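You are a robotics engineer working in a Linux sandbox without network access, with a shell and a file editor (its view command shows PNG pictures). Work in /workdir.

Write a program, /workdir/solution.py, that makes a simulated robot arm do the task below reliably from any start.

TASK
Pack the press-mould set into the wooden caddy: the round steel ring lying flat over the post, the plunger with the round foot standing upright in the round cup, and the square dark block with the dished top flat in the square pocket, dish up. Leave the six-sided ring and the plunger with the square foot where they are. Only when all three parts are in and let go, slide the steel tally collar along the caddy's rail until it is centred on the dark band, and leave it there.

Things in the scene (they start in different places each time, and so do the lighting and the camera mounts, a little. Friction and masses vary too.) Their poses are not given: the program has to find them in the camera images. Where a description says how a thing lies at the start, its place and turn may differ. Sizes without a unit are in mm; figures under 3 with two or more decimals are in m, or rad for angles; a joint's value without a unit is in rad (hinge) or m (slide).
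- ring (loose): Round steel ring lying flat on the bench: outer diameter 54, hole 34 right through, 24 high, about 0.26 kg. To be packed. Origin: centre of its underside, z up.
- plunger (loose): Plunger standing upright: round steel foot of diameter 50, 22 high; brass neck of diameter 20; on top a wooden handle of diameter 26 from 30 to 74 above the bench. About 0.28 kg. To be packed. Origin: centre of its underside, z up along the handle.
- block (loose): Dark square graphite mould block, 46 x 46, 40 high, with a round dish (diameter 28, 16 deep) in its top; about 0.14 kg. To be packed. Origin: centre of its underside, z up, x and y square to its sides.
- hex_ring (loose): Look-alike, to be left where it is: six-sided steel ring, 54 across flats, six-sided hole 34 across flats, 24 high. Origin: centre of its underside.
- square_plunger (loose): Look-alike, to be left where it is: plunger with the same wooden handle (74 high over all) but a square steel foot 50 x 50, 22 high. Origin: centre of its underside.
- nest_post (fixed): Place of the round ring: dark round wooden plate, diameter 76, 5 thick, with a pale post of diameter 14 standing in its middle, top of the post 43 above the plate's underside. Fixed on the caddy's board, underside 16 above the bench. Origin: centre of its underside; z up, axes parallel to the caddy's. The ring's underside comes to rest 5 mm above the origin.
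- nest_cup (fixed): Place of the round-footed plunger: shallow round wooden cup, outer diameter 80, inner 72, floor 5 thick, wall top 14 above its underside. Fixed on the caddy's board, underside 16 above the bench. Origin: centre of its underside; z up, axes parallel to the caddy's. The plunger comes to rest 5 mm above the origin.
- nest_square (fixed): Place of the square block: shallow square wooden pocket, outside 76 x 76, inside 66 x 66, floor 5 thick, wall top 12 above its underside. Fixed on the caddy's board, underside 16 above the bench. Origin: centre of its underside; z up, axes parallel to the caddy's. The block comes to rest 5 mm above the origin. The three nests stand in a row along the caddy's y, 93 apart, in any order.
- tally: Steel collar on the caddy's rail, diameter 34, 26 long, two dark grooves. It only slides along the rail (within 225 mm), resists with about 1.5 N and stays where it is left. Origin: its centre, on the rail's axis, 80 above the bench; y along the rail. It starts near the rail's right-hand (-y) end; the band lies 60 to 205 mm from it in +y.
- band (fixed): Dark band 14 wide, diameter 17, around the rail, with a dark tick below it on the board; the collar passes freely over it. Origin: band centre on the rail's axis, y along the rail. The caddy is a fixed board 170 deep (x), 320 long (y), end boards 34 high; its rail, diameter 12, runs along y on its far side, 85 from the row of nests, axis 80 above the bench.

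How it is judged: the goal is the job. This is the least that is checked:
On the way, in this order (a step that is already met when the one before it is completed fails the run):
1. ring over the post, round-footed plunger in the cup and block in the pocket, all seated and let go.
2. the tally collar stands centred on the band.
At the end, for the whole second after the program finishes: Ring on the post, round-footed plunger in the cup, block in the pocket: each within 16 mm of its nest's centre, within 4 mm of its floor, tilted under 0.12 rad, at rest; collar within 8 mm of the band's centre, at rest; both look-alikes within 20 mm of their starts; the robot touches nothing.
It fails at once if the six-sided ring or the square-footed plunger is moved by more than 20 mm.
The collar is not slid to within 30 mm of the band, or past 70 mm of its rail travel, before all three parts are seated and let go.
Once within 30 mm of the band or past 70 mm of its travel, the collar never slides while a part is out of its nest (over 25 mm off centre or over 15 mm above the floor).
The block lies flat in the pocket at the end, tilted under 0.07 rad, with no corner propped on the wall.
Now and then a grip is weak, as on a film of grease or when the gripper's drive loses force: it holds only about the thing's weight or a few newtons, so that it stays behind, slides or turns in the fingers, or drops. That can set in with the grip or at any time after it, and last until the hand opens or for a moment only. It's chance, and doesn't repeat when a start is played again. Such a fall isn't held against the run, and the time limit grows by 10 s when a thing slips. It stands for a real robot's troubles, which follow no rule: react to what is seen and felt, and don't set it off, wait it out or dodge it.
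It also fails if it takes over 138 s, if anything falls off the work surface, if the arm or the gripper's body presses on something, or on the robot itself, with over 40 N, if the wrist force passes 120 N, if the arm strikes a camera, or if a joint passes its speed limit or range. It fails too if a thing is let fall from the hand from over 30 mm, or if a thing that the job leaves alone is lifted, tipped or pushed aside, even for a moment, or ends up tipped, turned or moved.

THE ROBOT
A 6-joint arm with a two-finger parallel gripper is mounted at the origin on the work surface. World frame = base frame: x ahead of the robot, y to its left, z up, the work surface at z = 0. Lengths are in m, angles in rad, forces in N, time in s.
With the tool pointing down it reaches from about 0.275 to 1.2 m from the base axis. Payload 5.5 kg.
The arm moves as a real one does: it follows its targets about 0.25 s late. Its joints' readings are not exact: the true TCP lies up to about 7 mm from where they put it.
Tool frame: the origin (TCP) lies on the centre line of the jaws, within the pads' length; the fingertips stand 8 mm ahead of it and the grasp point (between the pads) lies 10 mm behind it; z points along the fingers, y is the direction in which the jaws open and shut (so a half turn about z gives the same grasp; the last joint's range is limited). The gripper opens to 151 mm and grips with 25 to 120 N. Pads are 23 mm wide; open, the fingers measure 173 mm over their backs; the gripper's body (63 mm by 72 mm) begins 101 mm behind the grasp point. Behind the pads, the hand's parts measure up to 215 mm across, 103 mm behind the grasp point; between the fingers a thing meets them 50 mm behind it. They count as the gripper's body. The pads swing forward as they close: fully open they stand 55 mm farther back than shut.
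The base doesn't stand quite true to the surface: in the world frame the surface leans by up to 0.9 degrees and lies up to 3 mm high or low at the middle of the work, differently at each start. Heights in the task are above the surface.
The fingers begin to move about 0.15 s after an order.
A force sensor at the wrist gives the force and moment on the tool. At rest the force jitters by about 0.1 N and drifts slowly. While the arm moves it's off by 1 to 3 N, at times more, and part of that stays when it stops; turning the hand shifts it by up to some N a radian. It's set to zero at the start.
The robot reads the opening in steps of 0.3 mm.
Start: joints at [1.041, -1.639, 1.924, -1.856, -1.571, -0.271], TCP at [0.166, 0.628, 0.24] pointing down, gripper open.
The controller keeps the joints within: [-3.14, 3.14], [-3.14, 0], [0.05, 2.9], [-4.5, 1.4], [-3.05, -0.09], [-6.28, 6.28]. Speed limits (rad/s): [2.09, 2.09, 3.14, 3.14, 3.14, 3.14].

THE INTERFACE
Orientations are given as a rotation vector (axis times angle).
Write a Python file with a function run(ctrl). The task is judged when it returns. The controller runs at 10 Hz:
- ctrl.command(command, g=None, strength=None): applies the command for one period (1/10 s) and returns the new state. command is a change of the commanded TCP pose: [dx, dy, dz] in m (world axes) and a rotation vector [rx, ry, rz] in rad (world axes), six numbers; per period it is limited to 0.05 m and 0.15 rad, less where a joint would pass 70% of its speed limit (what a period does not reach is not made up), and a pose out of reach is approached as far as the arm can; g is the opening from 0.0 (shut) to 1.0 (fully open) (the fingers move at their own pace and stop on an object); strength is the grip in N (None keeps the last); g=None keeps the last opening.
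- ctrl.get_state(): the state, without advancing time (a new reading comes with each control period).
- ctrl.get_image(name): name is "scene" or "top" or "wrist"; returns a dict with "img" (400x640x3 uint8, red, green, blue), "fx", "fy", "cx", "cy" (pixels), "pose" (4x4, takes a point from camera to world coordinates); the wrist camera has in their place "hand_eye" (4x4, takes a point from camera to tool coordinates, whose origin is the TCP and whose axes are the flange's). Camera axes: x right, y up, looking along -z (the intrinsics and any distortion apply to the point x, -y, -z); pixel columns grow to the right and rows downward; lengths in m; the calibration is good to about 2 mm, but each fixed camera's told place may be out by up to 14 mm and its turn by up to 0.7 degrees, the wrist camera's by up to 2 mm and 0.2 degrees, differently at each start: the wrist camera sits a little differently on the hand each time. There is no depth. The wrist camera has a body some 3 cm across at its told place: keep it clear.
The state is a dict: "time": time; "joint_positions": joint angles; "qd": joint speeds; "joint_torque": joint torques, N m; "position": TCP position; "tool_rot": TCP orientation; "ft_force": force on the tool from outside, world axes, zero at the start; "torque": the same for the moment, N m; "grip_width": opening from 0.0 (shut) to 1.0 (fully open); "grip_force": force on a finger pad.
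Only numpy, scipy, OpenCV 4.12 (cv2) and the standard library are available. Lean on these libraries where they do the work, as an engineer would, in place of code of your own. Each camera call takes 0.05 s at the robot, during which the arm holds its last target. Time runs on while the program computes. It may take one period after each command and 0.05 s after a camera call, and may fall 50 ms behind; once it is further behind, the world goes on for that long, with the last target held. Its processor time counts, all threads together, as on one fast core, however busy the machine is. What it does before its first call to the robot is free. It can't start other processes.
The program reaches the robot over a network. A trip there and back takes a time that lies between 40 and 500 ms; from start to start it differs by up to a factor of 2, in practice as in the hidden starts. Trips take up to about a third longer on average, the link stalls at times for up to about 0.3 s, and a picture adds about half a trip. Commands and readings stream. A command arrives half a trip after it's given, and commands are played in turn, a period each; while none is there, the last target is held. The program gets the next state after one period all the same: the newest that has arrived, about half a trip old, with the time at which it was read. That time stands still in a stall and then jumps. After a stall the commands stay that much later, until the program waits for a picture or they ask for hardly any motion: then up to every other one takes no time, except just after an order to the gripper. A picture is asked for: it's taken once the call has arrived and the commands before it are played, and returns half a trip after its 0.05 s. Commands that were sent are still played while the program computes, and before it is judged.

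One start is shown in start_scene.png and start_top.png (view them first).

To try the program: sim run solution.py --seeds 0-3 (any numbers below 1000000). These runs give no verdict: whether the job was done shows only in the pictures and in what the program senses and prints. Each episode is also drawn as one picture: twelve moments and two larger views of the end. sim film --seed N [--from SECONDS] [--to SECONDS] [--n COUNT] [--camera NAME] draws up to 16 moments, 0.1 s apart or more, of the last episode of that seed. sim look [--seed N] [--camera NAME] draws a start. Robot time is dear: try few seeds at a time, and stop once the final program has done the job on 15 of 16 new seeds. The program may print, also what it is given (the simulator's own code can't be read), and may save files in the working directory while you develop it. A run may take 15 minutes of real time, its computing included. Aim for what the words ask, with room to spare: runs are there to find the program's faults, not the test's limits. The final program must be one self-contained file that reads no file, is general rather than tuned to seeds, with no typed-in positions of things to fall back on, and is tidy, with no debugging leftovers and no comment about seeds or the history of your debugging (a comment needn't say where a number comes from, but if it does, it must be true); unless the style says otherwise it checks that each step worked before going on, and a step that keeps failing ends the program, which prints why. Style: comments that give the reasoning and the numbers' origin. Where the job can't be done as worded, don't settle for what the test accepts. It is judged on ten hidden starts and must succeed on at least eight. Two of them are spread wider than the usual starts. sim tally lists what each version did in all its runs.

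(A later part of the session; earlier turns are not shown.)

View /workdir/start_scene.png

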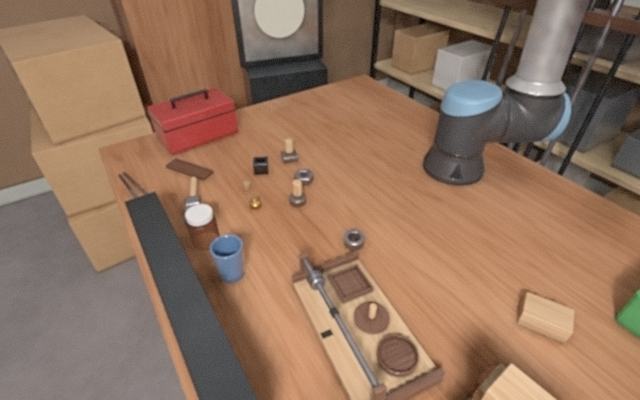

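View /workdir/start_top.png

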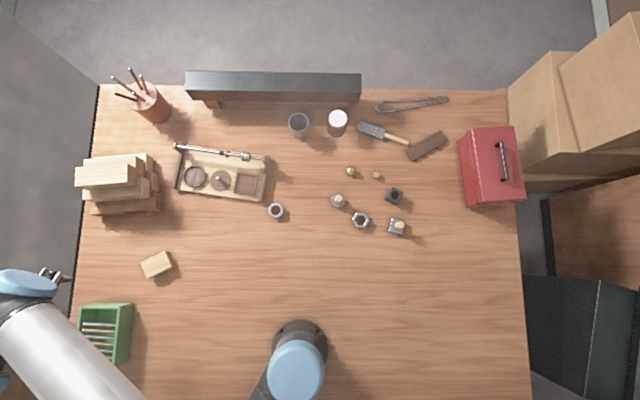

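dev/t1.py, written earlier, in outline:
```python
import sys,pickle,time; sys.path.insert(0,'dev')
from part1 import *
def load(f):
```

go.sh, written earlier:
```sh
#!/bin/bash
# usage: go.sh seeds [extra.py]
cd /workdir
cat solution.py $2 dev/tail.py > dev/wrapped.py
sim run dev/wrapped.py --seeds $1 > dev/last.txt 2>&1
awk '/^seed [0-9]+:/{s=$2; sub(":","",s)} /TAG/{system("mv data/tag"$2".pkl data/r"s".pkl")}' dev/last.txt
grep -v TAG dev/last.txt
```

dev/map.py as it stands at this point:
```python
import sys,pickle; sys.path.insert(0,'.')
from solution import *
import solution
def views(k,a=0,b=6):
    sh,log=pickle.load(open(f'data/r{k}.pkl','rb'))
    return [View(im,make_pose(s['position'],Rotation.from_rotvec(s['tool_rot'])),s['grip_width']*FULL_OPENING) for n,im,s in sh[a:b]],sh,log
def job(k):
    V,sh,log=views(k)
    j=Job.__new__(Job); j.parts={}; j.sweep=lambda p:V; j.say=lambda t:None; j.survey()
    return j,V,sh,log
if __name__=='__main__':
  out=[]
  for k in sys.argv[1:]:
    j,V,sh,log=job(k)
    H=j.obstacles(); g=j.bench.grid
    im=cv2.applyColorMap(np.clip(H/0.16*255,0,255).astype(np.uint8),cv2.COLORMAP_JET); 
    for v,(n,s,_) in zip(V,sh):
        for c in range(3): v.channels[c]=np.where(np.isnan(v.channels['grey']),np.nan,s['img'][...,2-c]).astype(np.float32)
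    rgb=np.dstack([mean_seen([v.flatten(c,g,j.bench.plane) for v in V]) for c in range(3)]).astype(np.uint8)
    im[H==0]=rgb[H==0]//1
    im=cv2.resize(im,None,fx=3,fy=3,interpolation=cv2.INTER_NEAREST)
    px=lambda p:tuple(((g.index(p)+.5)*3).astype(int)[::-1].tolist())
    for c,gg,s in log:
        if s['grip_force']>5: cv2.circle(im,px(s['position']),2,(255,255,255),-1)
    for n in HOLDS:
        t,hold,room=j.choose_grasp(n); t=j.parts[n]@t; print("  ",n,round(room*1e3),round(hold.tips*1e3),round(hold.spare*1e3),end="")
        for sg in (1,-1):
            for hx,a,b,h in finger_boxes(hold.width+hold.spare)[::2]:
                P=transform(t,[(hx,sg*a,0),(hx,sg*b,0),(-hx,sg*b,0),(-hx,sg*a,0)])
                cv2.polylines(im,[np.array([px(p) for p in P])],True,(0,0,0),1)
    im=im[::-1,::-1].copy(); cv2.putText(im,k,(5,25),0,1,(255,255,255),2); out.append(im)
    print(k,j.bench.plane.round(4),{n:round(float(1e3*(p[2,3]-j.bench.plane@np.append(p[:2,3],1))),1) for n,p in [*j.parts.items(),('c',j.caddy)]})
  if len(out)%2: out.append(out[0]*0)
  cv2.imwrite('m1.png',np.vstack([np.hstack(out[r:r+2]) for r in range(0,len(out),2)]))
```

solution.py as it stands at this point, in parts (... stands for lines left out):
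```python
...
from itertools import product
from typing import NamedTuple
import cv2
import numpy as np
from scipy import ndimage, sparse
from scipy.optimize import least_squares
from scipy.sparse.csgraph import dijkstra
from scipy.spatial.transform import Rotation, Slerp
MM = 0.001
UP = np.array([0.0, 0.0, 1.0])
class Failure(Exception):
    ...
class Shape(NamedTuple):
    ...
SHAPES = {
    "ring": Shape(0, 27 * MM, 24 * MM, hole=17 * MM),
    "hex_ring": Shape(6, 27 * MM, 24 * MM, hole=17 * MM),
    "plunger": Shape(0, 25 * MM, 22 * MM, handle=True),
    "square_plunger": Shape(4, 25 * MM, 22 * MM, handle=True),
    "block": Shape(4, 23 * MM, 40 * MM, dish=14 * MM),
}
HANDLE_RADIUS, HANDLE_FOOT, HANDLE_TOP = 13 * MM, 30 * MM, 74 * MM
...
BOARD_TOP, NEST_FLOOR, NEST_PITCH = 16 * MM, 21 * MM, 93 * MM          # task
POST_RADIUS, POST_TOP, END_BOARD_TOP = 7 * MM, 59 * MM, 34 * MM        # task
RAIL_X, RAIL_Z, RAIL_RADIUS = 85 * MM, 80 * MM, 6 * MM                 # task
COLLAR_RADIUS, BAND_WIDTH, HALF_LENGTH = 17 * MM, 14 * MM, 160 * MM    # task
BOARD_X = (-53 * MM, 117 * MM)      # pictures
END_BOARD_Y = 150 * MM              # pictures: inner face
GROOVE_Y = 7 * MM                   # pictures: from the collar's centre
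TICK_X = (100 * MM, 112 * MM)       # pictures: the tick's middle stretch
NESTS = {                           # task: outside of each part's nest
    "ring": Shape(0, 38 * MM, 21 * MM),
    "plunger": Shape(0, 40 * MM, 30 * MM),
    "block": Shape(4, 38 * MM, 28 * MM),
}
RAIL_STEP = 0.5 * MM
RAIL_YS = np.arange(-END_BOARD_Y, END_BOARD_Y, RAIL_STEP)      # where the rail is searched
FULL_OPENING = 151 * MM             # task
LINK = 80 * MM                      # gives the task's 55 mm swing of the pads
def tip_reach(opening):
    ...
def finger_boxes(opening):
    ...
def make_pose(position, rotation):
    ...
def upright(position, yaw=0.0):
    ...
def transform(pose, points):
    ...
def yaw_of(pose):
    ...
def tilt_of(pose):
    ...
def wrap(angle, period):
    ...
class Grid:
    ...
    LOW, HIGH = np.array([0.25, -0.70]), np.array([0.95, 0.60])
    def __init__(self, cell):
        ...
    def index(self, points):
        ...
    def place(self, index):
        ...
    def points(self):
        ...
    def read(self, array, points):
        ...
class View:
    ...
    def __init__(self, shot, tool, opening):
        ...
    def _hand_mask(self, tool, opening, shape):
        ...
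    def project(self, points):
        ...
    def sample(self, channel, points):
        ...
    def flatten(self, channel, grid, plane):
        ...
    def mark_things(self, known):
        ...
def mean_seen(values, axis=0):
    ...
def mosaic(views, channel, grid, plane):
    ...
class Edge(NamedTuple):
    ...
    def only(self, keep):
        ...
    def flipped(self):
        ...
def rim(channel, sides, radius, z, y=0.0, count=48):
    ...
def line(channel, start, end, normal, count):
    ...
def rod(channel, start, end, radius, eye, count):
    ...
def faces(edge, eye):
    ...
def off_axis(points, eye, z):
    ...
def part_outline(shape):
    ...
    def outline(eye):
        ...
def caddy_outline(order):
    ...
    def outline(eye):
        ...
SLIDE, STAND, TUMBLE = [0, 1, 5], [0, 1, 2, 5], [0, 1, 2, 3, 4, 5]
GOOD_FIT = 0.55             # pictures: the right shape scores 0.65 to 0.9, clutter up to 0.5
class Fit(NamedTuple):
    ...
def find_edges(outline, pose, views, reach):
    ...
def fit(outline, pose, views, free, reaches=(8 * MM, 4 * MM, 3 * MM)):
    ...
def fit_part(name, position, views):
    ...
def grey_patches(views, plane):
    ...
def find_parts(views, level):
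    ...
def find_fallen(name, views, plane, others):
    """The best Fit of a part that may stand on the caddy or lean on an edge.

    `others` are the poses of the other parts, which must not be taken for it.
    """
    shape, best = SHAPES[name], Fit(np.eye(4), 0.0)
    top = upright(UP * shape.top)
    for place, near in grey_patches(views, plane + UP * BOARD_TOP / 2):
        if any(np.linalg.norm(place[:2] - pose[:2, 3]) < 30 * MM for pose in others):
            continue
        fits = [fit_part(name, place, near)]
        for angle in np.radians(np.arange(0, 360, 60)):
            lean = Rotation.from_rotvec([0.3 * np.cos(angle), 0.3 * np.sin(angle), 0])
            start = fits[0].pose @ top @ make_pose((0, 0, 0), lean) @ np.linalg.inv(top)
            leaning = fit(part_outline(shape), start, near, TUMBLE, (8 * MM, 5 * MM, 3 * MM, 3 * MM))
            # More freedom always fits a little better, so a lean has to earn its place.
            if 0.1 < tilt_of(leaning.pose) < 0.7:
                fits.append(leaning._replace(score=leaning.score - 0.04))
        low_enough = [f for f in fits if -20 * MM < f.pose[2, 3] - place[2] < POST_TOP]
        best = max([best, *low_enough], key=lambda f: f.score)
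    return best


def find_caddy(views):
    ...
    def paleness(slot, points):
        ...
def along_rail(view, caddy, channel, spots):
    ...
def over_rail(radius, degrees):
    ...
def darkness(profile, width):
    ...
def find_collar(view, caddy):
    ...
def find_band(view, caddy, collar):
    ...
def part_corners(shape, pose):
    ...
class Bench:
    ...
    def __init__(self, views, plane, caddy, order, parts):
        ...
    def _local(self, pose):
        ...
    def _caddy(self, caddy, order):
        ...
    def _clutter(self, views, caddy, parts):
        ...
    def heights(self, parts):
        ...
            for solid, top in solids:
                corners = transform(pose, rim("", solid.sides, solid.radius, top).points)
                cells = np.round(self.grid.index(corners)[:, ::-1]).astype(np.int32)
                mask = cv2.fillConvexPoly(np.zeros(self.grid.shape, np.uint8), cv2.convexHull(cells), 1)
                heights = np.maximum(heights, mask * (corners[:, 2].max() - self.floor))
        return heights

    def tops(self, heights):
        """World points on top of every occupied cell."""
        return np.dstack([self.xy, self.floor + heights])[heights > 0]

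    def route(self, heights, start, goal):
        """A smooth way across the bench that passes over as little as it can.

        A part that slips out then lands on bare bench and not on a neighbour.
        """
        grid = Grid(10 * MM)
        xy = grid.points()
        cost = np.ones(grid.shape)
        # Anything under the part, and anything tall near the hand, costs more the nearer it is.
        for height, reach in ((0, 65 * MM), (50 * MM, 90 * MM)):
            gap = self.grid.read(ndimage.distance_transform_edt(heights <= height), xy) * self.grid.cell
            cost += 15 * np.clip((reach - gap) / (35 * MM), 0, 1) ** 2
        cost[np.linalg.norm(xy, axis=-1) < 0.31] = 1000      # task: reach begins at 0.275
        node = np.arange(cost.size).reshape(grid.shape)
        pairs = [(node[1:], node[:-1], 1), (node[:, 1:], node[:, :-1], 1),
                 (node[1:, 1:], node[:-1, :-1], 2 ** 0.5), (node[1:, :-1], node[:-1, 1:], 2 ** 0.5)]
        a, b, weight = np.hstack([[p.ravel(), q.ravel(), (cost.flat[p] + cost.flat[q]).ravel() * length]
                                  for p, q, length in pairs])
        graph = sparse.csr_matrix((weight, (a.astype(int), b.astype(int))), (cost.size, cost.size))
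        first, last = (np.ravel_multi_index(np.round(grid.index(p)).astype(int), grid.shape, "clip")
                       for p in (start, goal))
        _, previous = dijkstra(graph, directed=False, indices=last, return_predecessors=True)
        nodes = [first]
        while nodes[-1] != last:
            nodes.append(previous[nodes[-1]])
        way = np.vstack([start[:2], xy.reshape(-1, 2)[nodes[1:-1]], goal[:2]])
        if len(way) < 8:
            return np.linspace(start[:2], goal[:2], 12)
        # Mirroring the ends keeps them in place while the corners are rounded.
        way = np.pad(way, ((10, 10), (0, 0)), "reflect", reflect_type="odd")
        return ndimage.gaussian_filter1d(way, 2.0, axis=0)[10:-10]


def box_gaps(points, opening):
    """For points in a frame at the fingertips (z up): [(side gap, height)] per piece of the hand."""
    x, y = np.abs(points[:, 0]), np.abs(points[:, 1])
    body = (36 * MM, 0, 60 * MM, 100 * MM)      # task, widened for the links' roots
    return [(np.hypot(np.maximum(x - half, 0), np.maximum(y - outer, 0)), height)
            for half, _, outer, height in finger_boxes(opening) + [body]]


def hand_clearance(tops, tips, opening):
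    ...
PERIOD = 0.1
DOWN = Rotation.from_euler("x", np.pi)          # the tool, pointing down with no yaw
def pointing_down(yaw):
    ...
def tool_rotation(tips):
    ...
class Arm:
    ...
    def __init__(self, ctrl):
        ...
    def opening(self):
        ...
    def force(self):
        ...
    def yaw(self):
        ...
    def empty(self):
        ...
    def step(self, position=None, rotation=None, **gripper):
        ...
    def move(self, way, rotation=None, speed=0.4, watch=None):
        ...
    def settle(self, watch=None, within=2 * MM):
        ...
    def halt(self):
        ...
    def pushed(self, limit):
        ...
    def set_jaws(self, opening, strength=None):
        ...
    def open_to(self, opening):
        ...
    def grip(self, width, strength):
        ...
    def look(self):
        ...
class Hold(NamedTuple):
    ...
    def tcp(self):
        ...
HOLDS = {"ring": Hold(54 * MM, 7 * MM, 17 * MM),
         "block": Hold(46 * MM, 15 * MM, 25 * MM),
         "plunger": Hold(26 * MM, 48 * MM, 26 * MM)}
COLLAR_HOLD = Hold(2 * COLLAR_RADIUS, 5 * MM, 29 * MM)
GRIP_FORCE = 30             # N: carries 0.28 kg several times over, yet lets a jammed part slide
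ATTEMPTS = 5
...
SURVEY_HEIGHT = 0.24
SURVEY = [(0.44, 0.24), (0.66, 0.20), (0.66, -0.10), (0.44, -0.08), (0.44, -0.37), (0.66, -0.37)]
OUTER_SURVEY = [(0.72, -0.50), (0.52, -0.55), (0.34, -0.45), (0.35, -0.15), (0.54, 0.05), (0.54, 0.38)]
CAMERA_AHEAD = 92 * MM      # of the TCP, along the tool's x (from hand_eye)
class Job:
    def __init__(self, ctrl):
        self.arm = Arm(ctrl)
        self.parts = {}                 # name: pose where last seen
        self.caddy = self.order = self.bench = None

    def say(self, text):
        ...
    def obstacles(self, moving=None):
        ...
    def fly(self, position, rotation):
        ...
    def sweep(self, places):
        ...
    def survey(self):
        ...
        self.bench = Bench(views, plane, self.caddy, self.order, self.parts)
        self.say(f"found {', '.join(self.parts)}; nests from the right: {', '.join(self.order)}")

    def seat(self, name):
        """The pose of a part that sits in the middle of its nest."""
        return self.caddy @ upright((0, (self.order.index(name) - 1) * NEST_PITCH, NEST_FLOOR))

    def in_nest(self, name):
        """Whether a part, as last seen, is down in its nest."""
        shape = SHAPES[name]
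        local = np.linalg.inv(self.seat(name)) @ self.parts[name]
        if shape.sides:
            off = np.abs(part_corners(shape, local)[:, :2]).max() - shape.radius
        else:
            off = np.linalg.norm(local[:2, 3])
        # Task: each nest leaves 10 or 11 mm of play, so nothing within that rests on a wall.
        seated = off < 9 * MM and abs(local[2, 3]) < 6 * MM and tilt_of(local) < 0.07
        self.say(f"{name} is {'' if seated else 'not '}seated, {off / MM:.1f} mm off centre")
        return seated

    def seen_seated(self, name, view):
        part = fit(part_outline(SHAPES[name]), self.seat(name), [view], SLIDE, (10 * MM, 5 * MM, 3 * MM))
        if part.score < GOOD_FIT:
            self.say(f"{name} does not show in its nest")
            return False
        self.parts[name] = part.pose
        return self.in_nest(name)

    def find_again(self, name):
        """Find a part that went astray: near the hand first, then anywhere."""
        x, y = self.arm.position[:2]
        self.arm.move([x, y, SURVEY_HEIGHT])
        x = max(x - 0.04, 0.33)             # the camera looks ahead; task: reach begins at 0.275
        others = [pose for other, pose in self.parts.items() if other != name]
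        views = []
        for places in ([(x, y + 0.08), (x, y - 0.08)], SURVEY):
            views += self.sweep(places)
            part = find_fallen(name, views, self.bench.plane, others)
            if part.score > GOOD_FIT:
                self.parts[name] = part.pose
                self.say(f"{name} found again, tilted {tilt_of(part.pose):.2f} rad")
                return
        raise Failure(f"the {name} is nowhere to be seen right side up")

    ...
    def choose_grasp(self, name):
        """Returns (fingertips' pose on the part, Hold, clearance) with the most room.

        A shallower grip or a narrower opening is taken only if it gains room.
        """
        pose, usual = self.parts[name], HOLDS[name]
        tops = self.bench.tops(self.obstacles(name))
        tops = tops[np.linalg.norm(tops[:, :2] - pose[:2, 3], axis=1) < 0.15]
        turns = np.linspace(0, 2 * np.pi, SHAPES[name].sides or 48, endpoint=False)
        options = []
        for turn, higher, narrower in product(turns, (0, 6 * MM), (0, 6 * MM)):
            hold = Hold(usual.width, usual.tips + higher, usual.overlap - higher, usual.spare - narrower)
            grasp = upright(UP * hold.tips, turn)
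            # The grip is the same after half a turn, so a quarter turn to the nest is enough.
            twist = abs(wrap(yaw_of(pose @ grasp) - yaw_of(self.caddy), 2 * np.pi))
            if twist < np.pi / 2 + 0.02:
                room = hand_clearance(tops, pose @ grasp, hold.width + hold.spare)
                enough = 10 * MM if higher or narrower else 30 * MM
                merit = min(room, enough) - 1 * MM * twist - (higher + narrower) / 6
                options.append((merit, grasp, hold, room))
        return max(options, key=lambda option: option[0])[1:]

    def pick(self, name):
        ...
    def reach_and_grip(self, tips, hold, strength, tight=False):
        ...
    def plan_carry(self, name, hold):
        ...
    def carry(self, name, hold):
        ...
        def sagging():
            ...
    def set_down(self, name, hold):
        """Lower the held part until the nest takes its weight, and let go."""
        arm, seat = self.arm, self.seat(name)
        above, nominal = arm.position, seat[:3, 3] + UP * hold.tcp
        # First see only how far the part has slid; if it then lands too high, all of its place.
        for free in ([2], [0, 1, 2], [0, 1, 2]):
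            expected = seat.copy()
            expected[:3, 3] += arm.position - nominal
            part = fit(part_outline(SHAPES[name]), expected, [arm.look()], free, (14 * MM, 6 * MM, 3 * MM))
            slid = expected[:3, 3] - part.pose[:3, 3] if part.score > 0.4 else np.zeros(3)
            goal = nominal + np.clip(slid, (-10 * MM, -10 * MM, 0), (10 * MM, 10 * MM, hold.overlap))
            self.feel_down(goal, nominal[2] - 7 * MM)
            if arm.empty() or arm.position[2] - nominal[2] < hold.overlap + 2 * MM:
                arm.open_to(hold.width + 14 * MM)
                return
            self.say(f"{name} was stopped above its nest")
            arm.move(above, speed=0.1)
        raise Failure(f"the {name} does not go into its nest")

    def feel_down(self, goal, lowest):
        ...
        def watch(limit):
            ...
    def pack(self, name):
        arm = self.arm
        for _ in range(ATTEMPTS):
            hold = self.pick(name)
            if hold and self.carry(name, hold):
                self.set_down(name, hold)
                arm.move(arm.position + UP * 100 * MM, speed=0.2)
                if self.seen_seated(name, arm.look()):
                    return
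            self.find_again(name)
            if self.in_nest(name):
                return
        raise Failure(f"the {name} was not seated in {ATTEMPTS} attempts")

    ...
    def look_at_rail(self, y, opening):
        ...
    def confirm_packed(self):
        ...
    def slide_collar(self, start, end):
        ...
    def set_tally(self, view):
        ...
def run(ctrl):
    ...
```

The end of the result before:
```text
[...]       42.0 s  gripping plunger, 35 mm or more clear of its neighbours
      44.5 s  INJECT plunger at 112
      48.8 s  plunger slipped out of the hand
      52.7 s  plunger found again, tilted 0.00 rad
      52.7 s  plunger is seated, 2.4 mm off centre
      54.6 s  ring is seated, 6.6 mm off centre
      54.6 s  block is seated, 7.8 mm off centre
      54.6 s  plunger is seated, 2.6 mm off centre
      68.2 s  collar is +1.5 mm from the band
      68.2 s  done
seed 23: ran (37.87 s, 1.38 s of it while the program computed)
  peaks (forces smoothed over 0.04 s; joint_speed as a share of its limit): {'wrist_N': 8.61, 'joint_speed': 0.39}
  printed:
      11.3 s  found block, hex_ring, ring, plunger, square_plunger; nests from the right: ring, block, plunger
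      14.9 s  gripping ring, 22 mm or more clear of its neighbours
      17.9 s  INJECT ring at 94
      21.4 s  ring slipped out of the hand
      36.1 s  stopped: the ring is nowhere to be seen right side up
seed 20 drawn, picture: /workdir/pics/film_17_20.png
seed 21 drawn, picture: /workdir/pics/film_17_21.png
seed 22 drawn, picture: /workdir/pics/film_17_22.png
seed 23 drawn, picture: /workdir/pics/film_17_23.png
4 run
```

```bash
cd /workdir; python3 - <<'E'
import pickle,cv2,numpy as np
I=[]
for k,ts in [(20,(24,27.1,29.3,30.8,32.6,45)),(21,(24.6,62,63.6)),(23,(24,25.5,30))]:
    sh,log=pickle.load(open(f'data/r{k}.pkl','rb'))
    for t in ts:
        n,im,s=min(sh,key=lambda x:abs(x[2]['time']-t))
        x=im['img'][:320,:,::-1].copy(); cv2.putText(x,f"{k} t={s['time']:.1f}",(5,18),0,.6,(0,255,255),2); I.append(x)
cv2.imwrite('m1.png',np.vstack([np.hstack(I[r:r+3]) for r in range(0,len(I),3)]))
E
```

View /workdir/m1.png

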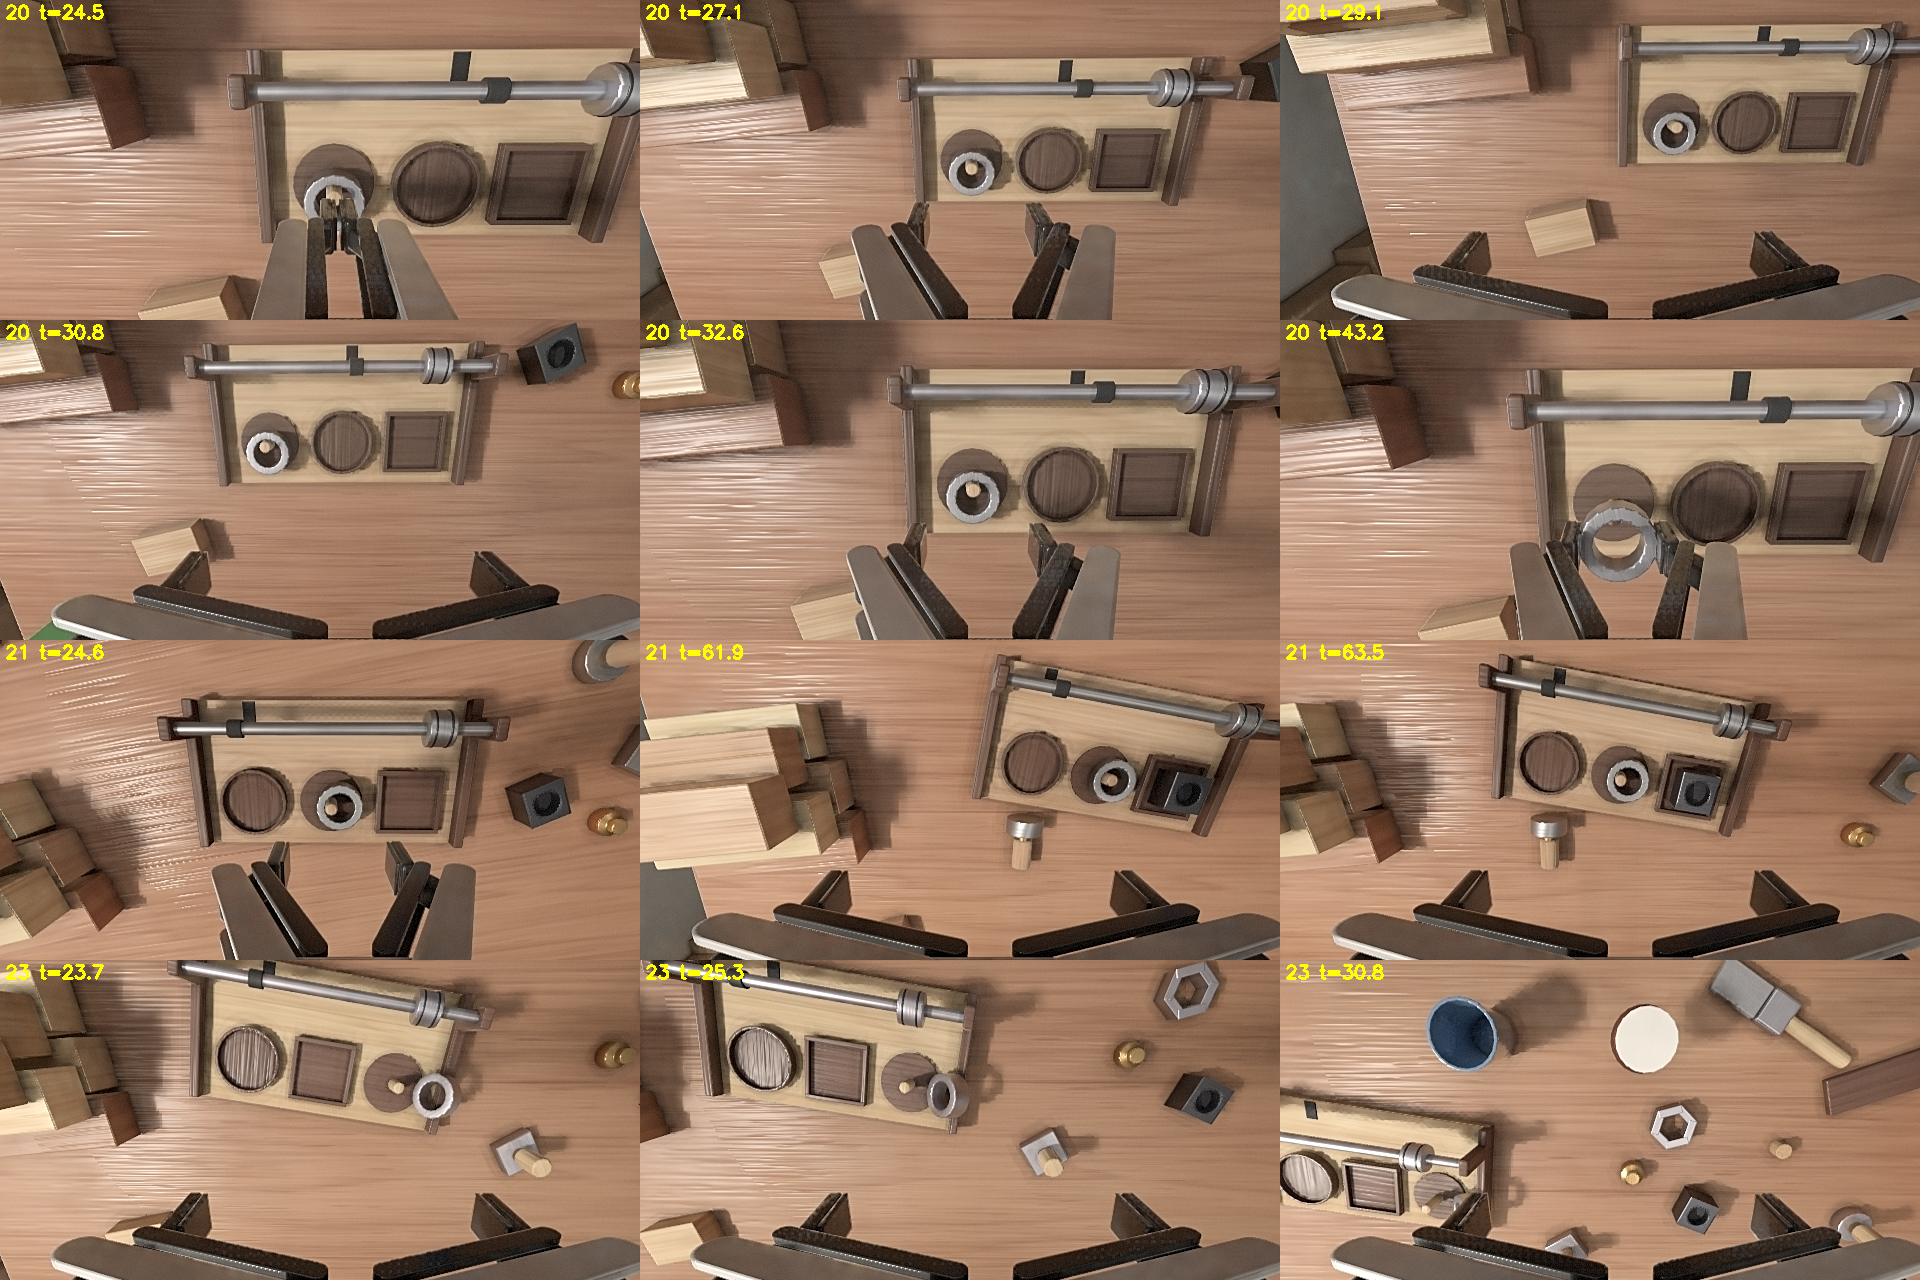

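```bash
cd /workdir; cat > dev/t5.py <<'E'
import sys; sys.path.insert(0,'dev')
from map import *
from t1 import draw
import time
out=[]
for k,name,t0,t1 in [(23,'ring',23,26),(20,'ring',28,31),(22,'plunger',50,53),(21,'plunger',61,64),(20,'block',59,62)]:
    j,V,sh,log=job(k)
    idx=[i for i,x in enumerate(sh) if t0<x[2]['time']<t1]
    W,_,_=views(k,idx[0],idx[-1]+1)
    others=[p for n,p in j.parts.items() if n!=name]
    print(k,[p.round(3) for p,_ in grey_patches(W,j.bench.plane+UP*.008)])
    t=time.process_time(); f=solution.find_fallen(name,W,j.bench.plane,others)
    print('  ',f.pose[:3,3].round(4),round(tilt_of(f.pose),2),round(f.score,2),time.process_time()-t)
    r=[]
    for v,i in zip(W,idx):
        c=v.project(f.pose[:3,3]).astype(int).clip((70,70),(570,330))
        im=cv2.resize(sh[i][1]['img'][:,:,::-1],None,fx=3,fy=3,interpolation=cv2.INTER_CUBIC); draw(im,v,part_outline(SHAPES[name]),f.pose,k=3)
        r.append(im[c[1]*3-200:c[1]*3+200,c[0]*3-180:c[0]*3+180])
    out.append(np.vstack(r))
cv2.imwrite('m1.png',np.hstack(out))
E
python3 - <<'E'
s=open('/workdir/solution.py').read()
def rep(a,b):
    global s
    assert a in s,a
    s=s.replace(a,b)
rep('''        for angle in np.radians(np.arange(0, 360, 60)):
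            lean = Rotation.from_rotvec([0.3 * np.cos(angle), 0.3 * np.sin(angle), 0])
''','''        for tilt, angle in product((0.25, 0.6), np.radians(np.arange(0, 360, 60))):
            lean = Rotation.from_rotvec([tilt * np.cos(angle), tilt * np.sin(angle), 0])
''')
rep('if 0.1 < tilt_of(leaning.pose) < 0.7:','if 0.13 < tilt_of(leaning.pose) < 0.85:')
rep('''        # Anything under the part, and anything tall near the hand, costs more the nearer it is.
        for height, reach in ((0, 65 * MM), (50 * MM, 90 * MM)):
''','''        # Nearness costs: to anything at all, more to what is higher than the nests'
        # walls (the end boards), and most to what reaches up to the hand.
        for height, reach in ((0, 65 * MM), (32 * MM, 60 * MM), (50 * MM, 90 * MM)):
''')
i=s.index('    def in_nest('); j=s.index('    def find_again(')
s=s[:i]+'''    def in_nest(self, name):
        """Whether a part, as last seen, is down in its nest."""
        shape = SHAPES[name]
        local = np.linalg.inv(self.seat(name)) @ self.parts[name]
        if shape.sides:
            off = np.abs(part_corners(shape, local)[:, :2]).max() - shape.radius
        else:
            off = np.linalg.norm(local[:2, 3])
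        # Task: each nest leaves 10 or 11 mm of play, and a flat ring within that must be
        # round its post. But a part that fell in may be propped on a wall, its top
        # leaning back to within 5 mm of the centre, so that one is trusted less.
        limit = 12 * MM if shape.hole else 9 * MM if name in self.lowered else 3.5 * MM
        seated = off < limit and abs(local[2, 3]) < 6 * MM and tilt_of(local) < 0.07
        self.say(f"{name} is {'' if seated else 'not '}seated, {off / MM:.1f} mm off centre")
        return seated

    def seen_seated(self, name, view):
        part = fit(part_outline(SHAPES[name]), self.seat(name), [view], SLIDE, (10 * MM, 5 * MM, 3 * MM))
        if part.score < GOOD_FIT:
            self.say(f"{name} does not show in its nest")
            return False
        self.parts[name] = part.pose
        return self.in_nest(name)

'''+s[j:]
rep('''        self.caddy = self.order = self.bench = None
''','''        self.lowered = set()            # parts that were held all the way down into their nests
        self.caddy = self.order = self.bench = None
''')
rep('''            if arm.empty() or arm.position[2] - nominal[2] < hold.overlap + 2 * MM:
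                arm.open_to(hold.width + 14 * MM)
                return
            self.say(f"{name} was stopped above its nest")
            arm.move(above, speed=0.1)
''','''            if arm.empty():
                self.say(f"{name} slipped out over its nest")
            elif arm.position[2] - nominal[2] < hold.overlap + 2 * MM:
                self.lowered.add(name)
            else:
                self.say(f"{name} was stopped above its nest")
                arm.move(above, speed=0.1)
                continue
            arm.open_to(hold.width + 14 * MM)
            return
''')
rep('''            hold = self.pick(name)
''','''            self.lowered.discard(name)
            hold = self.pick(name)
''')
open('/workdir/solution.py','w').write(s)
E
OMP_NUM_THREADS=1 python3 dev/t5.py
```

View /workdir/m1.png

```text
23 [array([ 0.448, -0.025,  0.014]), array([0.523, 0.101, 0.013]), array([0.568, 0.323, 0.012]), array([0.619, 0.128, 0.014]), array([0.643, 0.338, 0.012]), array([0.643, 0.302, 0.012])]
   [0.5248 0.0908 0.0417] 0.83 0.64 0.40205142400000016
20 [array([0.412, 0.329, 0.008]), array([0.514, 0.11 , 0.01 ])]
   [0.4132 0.3291 0.0175] 0.0 0.84 0.14714099999999997
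22 [array([0.406, 0.395, 0.005]), array([0.421, 0.206, 0.006]), array([0.418, 0.296, 0.006]), array([0.514, 0.191, 0.006]), array([0.502, 0.407, 0.004]), array([0.274, 0.458, 0.005])]
   [0.4191 0.2961 0.0188] 0.0 0.78 0.6592726600000001
21 [array([0.556, 0.077, 0.01 ]), array([0.571, 0.173, 0.009]), array([0.493, 0.281, 0.009]), array([0.637, 0.035, 0.01 ]), array([0.685, 0.278, 0.008])]
   [0.5702 0.1596 0.0163] 0.44 0.56 0.549308023
20 [array([0.322, 0.137, 0.01 ]), array([0.421, 0.332, 0.008]), array([0.511, 0.14 , 0.01 ]), array([0.529, 0.374, 0.007])]
   [ 0.3209  0.1382 -0.0023] 0.0 0.87 0.2954198109999995
```

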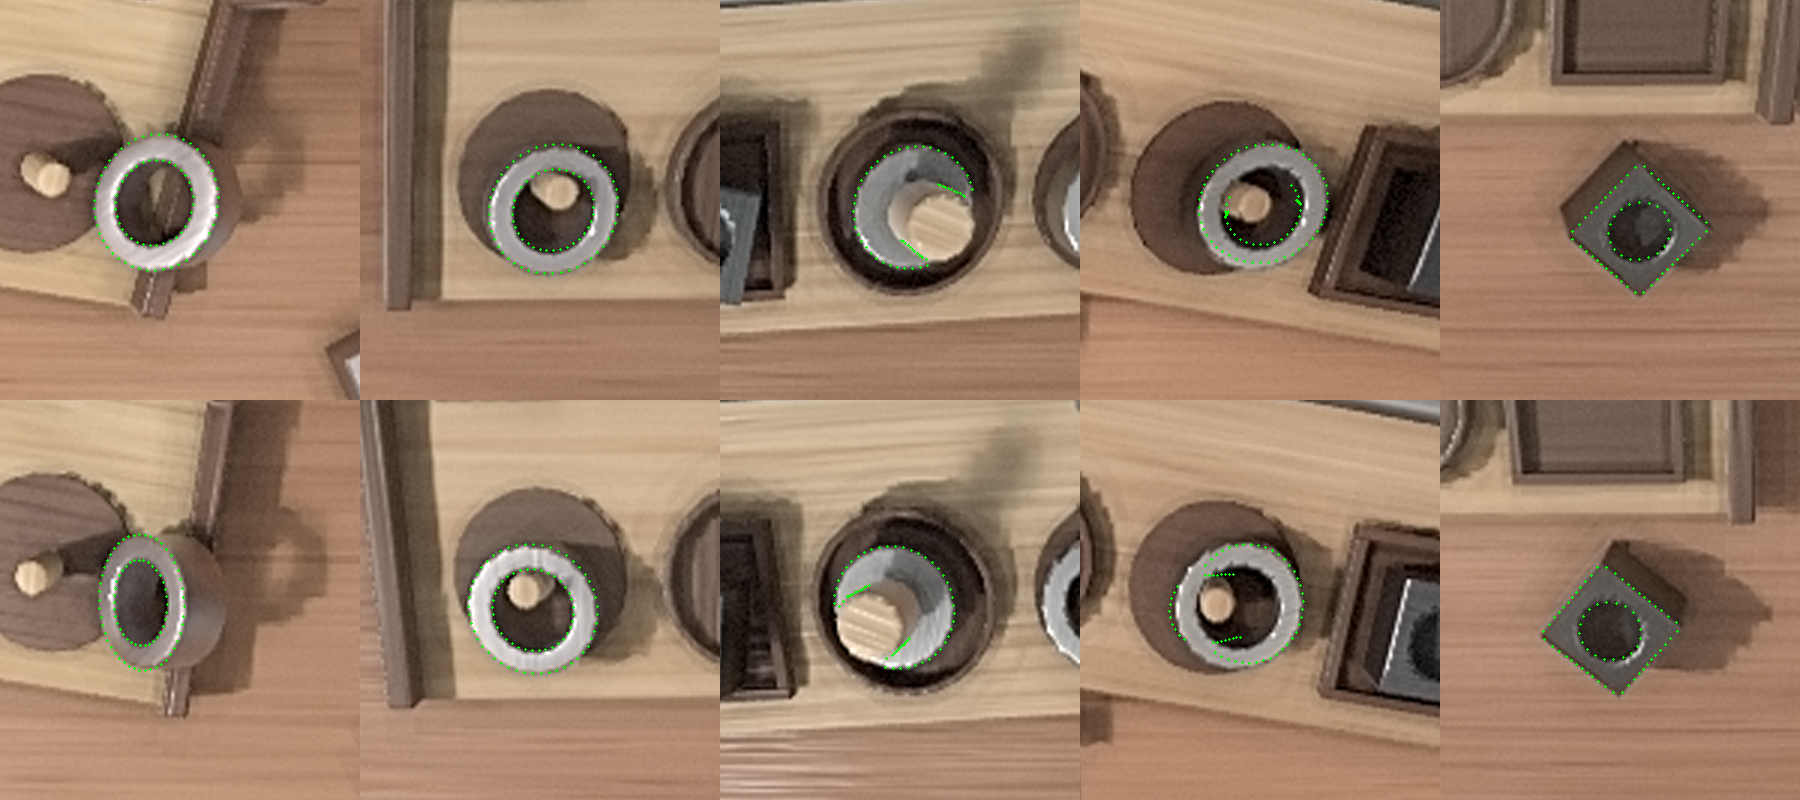

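```bash
cd /workdir; python3 - <<'E'
s=open('/workdir/solution.py').read()
def rep(a,b):
    global s
    assert a in s,a
    s=s.replace(a,b)
rep('''    def tops(self, heights):
        """World points on top of every occupied cell."""
        return np.dstack([self.xy, self.floor + heights])[heights > 0]
''','''    def tops(self, heights, cells=None):
        """World points on top of the given cells, or else of all occupied ones."""
        return np.dstack([self.xy, self.floor + heights])[heights > 0 if cells is None else cells]
''')
rep('''        tops = self.bench.tops(self.obstacles(name))
        tops = tops[np.linalg.norm(tops[:, :2] - pose[:2, 3], axis=1) < 0.15]
''','''        # The hand leans with a leaning part; it then reaches farther out, and down to the bench.
        reach = 0.13 + 0.2 * np.sin(tilt_of(pose))
        tops = self.bench.tops(self.obstacles(name), np.linalg.norm(self.bench.xy - pose[:2, 3], axis=2) < reach)
''')
rep('''    body = (36 * MM, 0, 60 * MM, 100 * MM)      # task, widened for the links' roots
''','''    body = (36 * MM, 0, 60 * MM, 100 * MM)      # task, widened for the links' roots
    camera = (110 * MM, 0, 30 * MM, 195 * MM)   # its told place, and 15 mm round that
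''')
rep('+ [body]]','+ [body, camera]]')
rep('abs(local[2, 3]) < 6 * MM','abs(local[2, 3]) < 8 * MM')
rep('0.13 < tilt_of(leaning.pose) < 0.85','0.13 < tilt_of(leaning.pose) < 0.9')
open('/workdir/solution.py','w').write(s)
E
cat > dev/prop.py <<'E'

# ---- development only: leave a part propped on an edge once
_sd=Job.set_down
def set_down(self,name,hold):
    done=self.__dict__.setdefault('done',set())
    if name in done or len(done)>=2 and False: return _sd(self,name,hold)
    done.add(name); arm=self.arm
    rng=np.random.default_rng(int(abs(self.parts[name][0,3])*1e4))
    d={'ring':rng.uniform(.052,.062),'block':rng.uniform(.012,.03),'plunger':rng.uniform(.013,.03)}[name]
    a=np.pi+(rng.uniform(-.2,.2) if name=='ring' else rng.uniform(-1.6,1.6))
    p=transform(self.seat(name),(d*np.cos(a),d*np.sin(a),hold.tcp+0.012))
    self.say(f"PROP {name} {d*1e3:.0f} {a:.1f}")
    arm.move([p[0],p[1],arm.position[2]]); arm.move(p,speed=.1); arm.settle(); arm.open_to(hold.width+0.025)
Job.set_down=set_down
E
dev/go.sh 24-26 dev/prop.py
```

```text
seed 24: ran (134.17 s, 2.34 s of it while the program computed)
  peaks (forces smoothed over 0.04 s; joint_speed as a share of its limit): {'wrist_N': 27.18, 'joint_speed': 0.43}
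  printed:
      11.5 s  found block, ring, hex_ring, plunger, square_plunger; nests from the right: plunger, ring, block
      14.5 s  gripping ring, 32 mm or more clear of its neighbours
      25.2 s  PROP ring 56 3.0
      29.0 s  ring does not show in its nest
      32.9 s  ring found again, tilted 0.00 rad
      32.9 s  ring is not seated, 93.6 mm off centre
      34.6 s  gripping ring, 31 mm or more clear of its neighbours
      47.3 s  ring is seated, 3.0 mm off centre
      49.5 s  gripping block, 41 mm or more clear of its neighbours
      57.1 s  PROP block 25 1.9
      60.8 s  block does not show in its nest
      64.6 s  block found again, tilted 0.21 rad
      64.6 s  block is not seated, 23.7 mm off centre
      67.8 s  gripping block, 15 mm or more clear of its neighbours
      79.7 s  block is seated, 1.6 mm off centre
      82.5 s  gripping plunger, 50 mm or more clear of its neighbours
      86.3 s  plunger slipped out of the hand
      90.3 s  plunger found again, tilted 0.00 rad
      90.3 s  plunger is not seated, 353.8 mm off centre
      92.4 s  gripping plunger, 50 mm or more clear of its neighbours
      99.5 s  PROP plunger 18 2.7
     103.2 s  plunger is not seated, 5.1 mm off centre
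     107.1 s  plunger found again, tilted 0.00 rad
     107.1 s  plunger is not seated, 5.6 mm off centre
     109.3 s  gripping plunger, 50 mm or more clear of its neighbours
     119.9 s  plunger is seated, 2.0 mm off centre
     121.5 s  ring is seated, 2.7 mm off centre
     121.5 s  block is seated, 0.6 mm off centre
     121.5 s  plunger is seated, 1.3 mm off centre
     132.7 s  collar is +0.5 mm from the band
     132.7 s  done
seed 25: ran (133.62 s, 2.06 s of it while the program computed)
  peaks (forces smoothed over 0.04 s; joint_speed as a share of its limit): {'wrist_N': 23.52, 'joint_speed': 0.43}
  printed:
      12.4 s  found hex_ring, block, ring, square_plunger, plunger; nests from the right: block, plunger, ring
      15.6 s  gripping ring, 50 mm or more clear of its neighbours
      19.7 s  ring slipped out of the hand
      23.9 s  ring found again, tilted 0.00 rad
      23.9 s  ring is not seated, 526.2 mm off centre
      25.7 s  gripping ring, 50 mm or more clear of its neighbours
      34.1 s  PROP ring 58 3.0
      38.6 s  ring does not show in its nest
      42.5 s  ring found again, tilted 0.43 rad
      42.5 s  ring is not seated, 67.8 mm off centre
      44.5 s  gripping ring, 13 mm or more clear of its neighbours
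      57.7 s  ring is seated, 1.6 mm off centre
      60.5 s  gripping block, 37 mm or more clear of its neighbours
      68.8 s  PROP block 21 3.4
      72.7 s  block is not seated, 12.0 mm off centre
      76.6 s  block found again, tilted 0.00 rad
      76.6 s  block is not seated, 12.2 mm off centre
      78.7 s  gripping block, 50 mm or more clear of its neighbours
      88.4 s  block is seated, 6.5 mm off centre
      90.4 s  gripping plunger, 50 mm or more clear of its neighbours
      97.5 s  PROP plunger 14 4.7
     101.2 s  plunger is not seated, 10.5 mm off centre
     105.0 s  plunger found again, tilted 0.22 rad
     105.0 s  plunger is not seated, 15.3 mm off centre
     107.4 s  gripping plunger, 50 mm or more clear of its neighbours
     119.9 s  plunger is seated, 2.6 mm off centre
     121.3 s  ring is seated, 1.5 mm off centre
     121.3 s  block is seated, 6.7 mm off centre
     121.3 s  plunger is seated, 2.4 mm off centre
     132.2 s  collar is -0.5 mm from the band
     132.2 s  done
seed 26: ran (138.04 s, 1.84 s of it while the program computed)
  peaks (forces smoothed over 0.04 s; joint_speed as a share of its limit): {'wrist_N': 27.06, 'joint_speed': 0.39}
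  printed:
      11.6 s  found block, ring, hex_ring, square_plunger, plunger; nests from the right: ring, block, plunger
      14.8 s  gripping ring, 27 mm or more clear of its neighbours
      22.4 s  PROP ring 58 2.9
      26.4 s  ring does not show in its nest
      30.4 s  ring found again, tilted 0.00 rad
      30.4 s  ring is not seated, 86.1 mm off centre
      32.2 s  gripping ring, 19 mm or more clear of its neighbours
      44.7 s  ring is seated, 1.4 mm off centre
      48.1 s  gripping block, 25 mm or more clear of its neighbours
      57.1 s  PROP block 21 4.2
      60.7 s  block does not show in its nest
      64.5 s  block found again, tilted 0.00 rad
      64.5 s  block is not seated, 17.5 mm off centre
      67.5 s  gripping block, 15 mm or more clear of its neighbours
      80.5 s  block is seated, 1.2 mm off centre
      82.6 s  gripping plunger, 50 mm or more clear of its neighbours
      87.0 s  plunger slipped out of the hand
      90.8 s  plunger found again, tilted 0.00 rad
      90.8 s  plunger is not seated, 375.1 mm off centre
      92.9 s  gripping plunger, 50 mm or more clear of its neighbours
     101.5 s  PROP plunger 14 2.4
     105.1 s  plunger does not show in its nest
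     109.0 s  plunger found again, tilted 0.20 rad
     109.0 s  plunger is not seated, 15.9 mm off centre
     110.9 s  gripping plunger, 38 mm or more clear of its neighbours
     122.4 s  plunger is seated, 1.5 mm off centre
     124.1 s  ring is seated, 2.3 mm off centre
     124.1 s  block is seated, 1.6 mm off centre
     124.1 s  plunger is seated, 3.0 mm off centre
     136.6 s  collar is +0.0 mm from the band
     136.6 s  done
seed 24 drawn, picture: /workdir/pics/film_20_24.png
seed 25 drawn, picture: /workdir/pics/film_20_25.png
seed 26 drawn, picture: /workdir/pics/film_20_26.png
3 run
```

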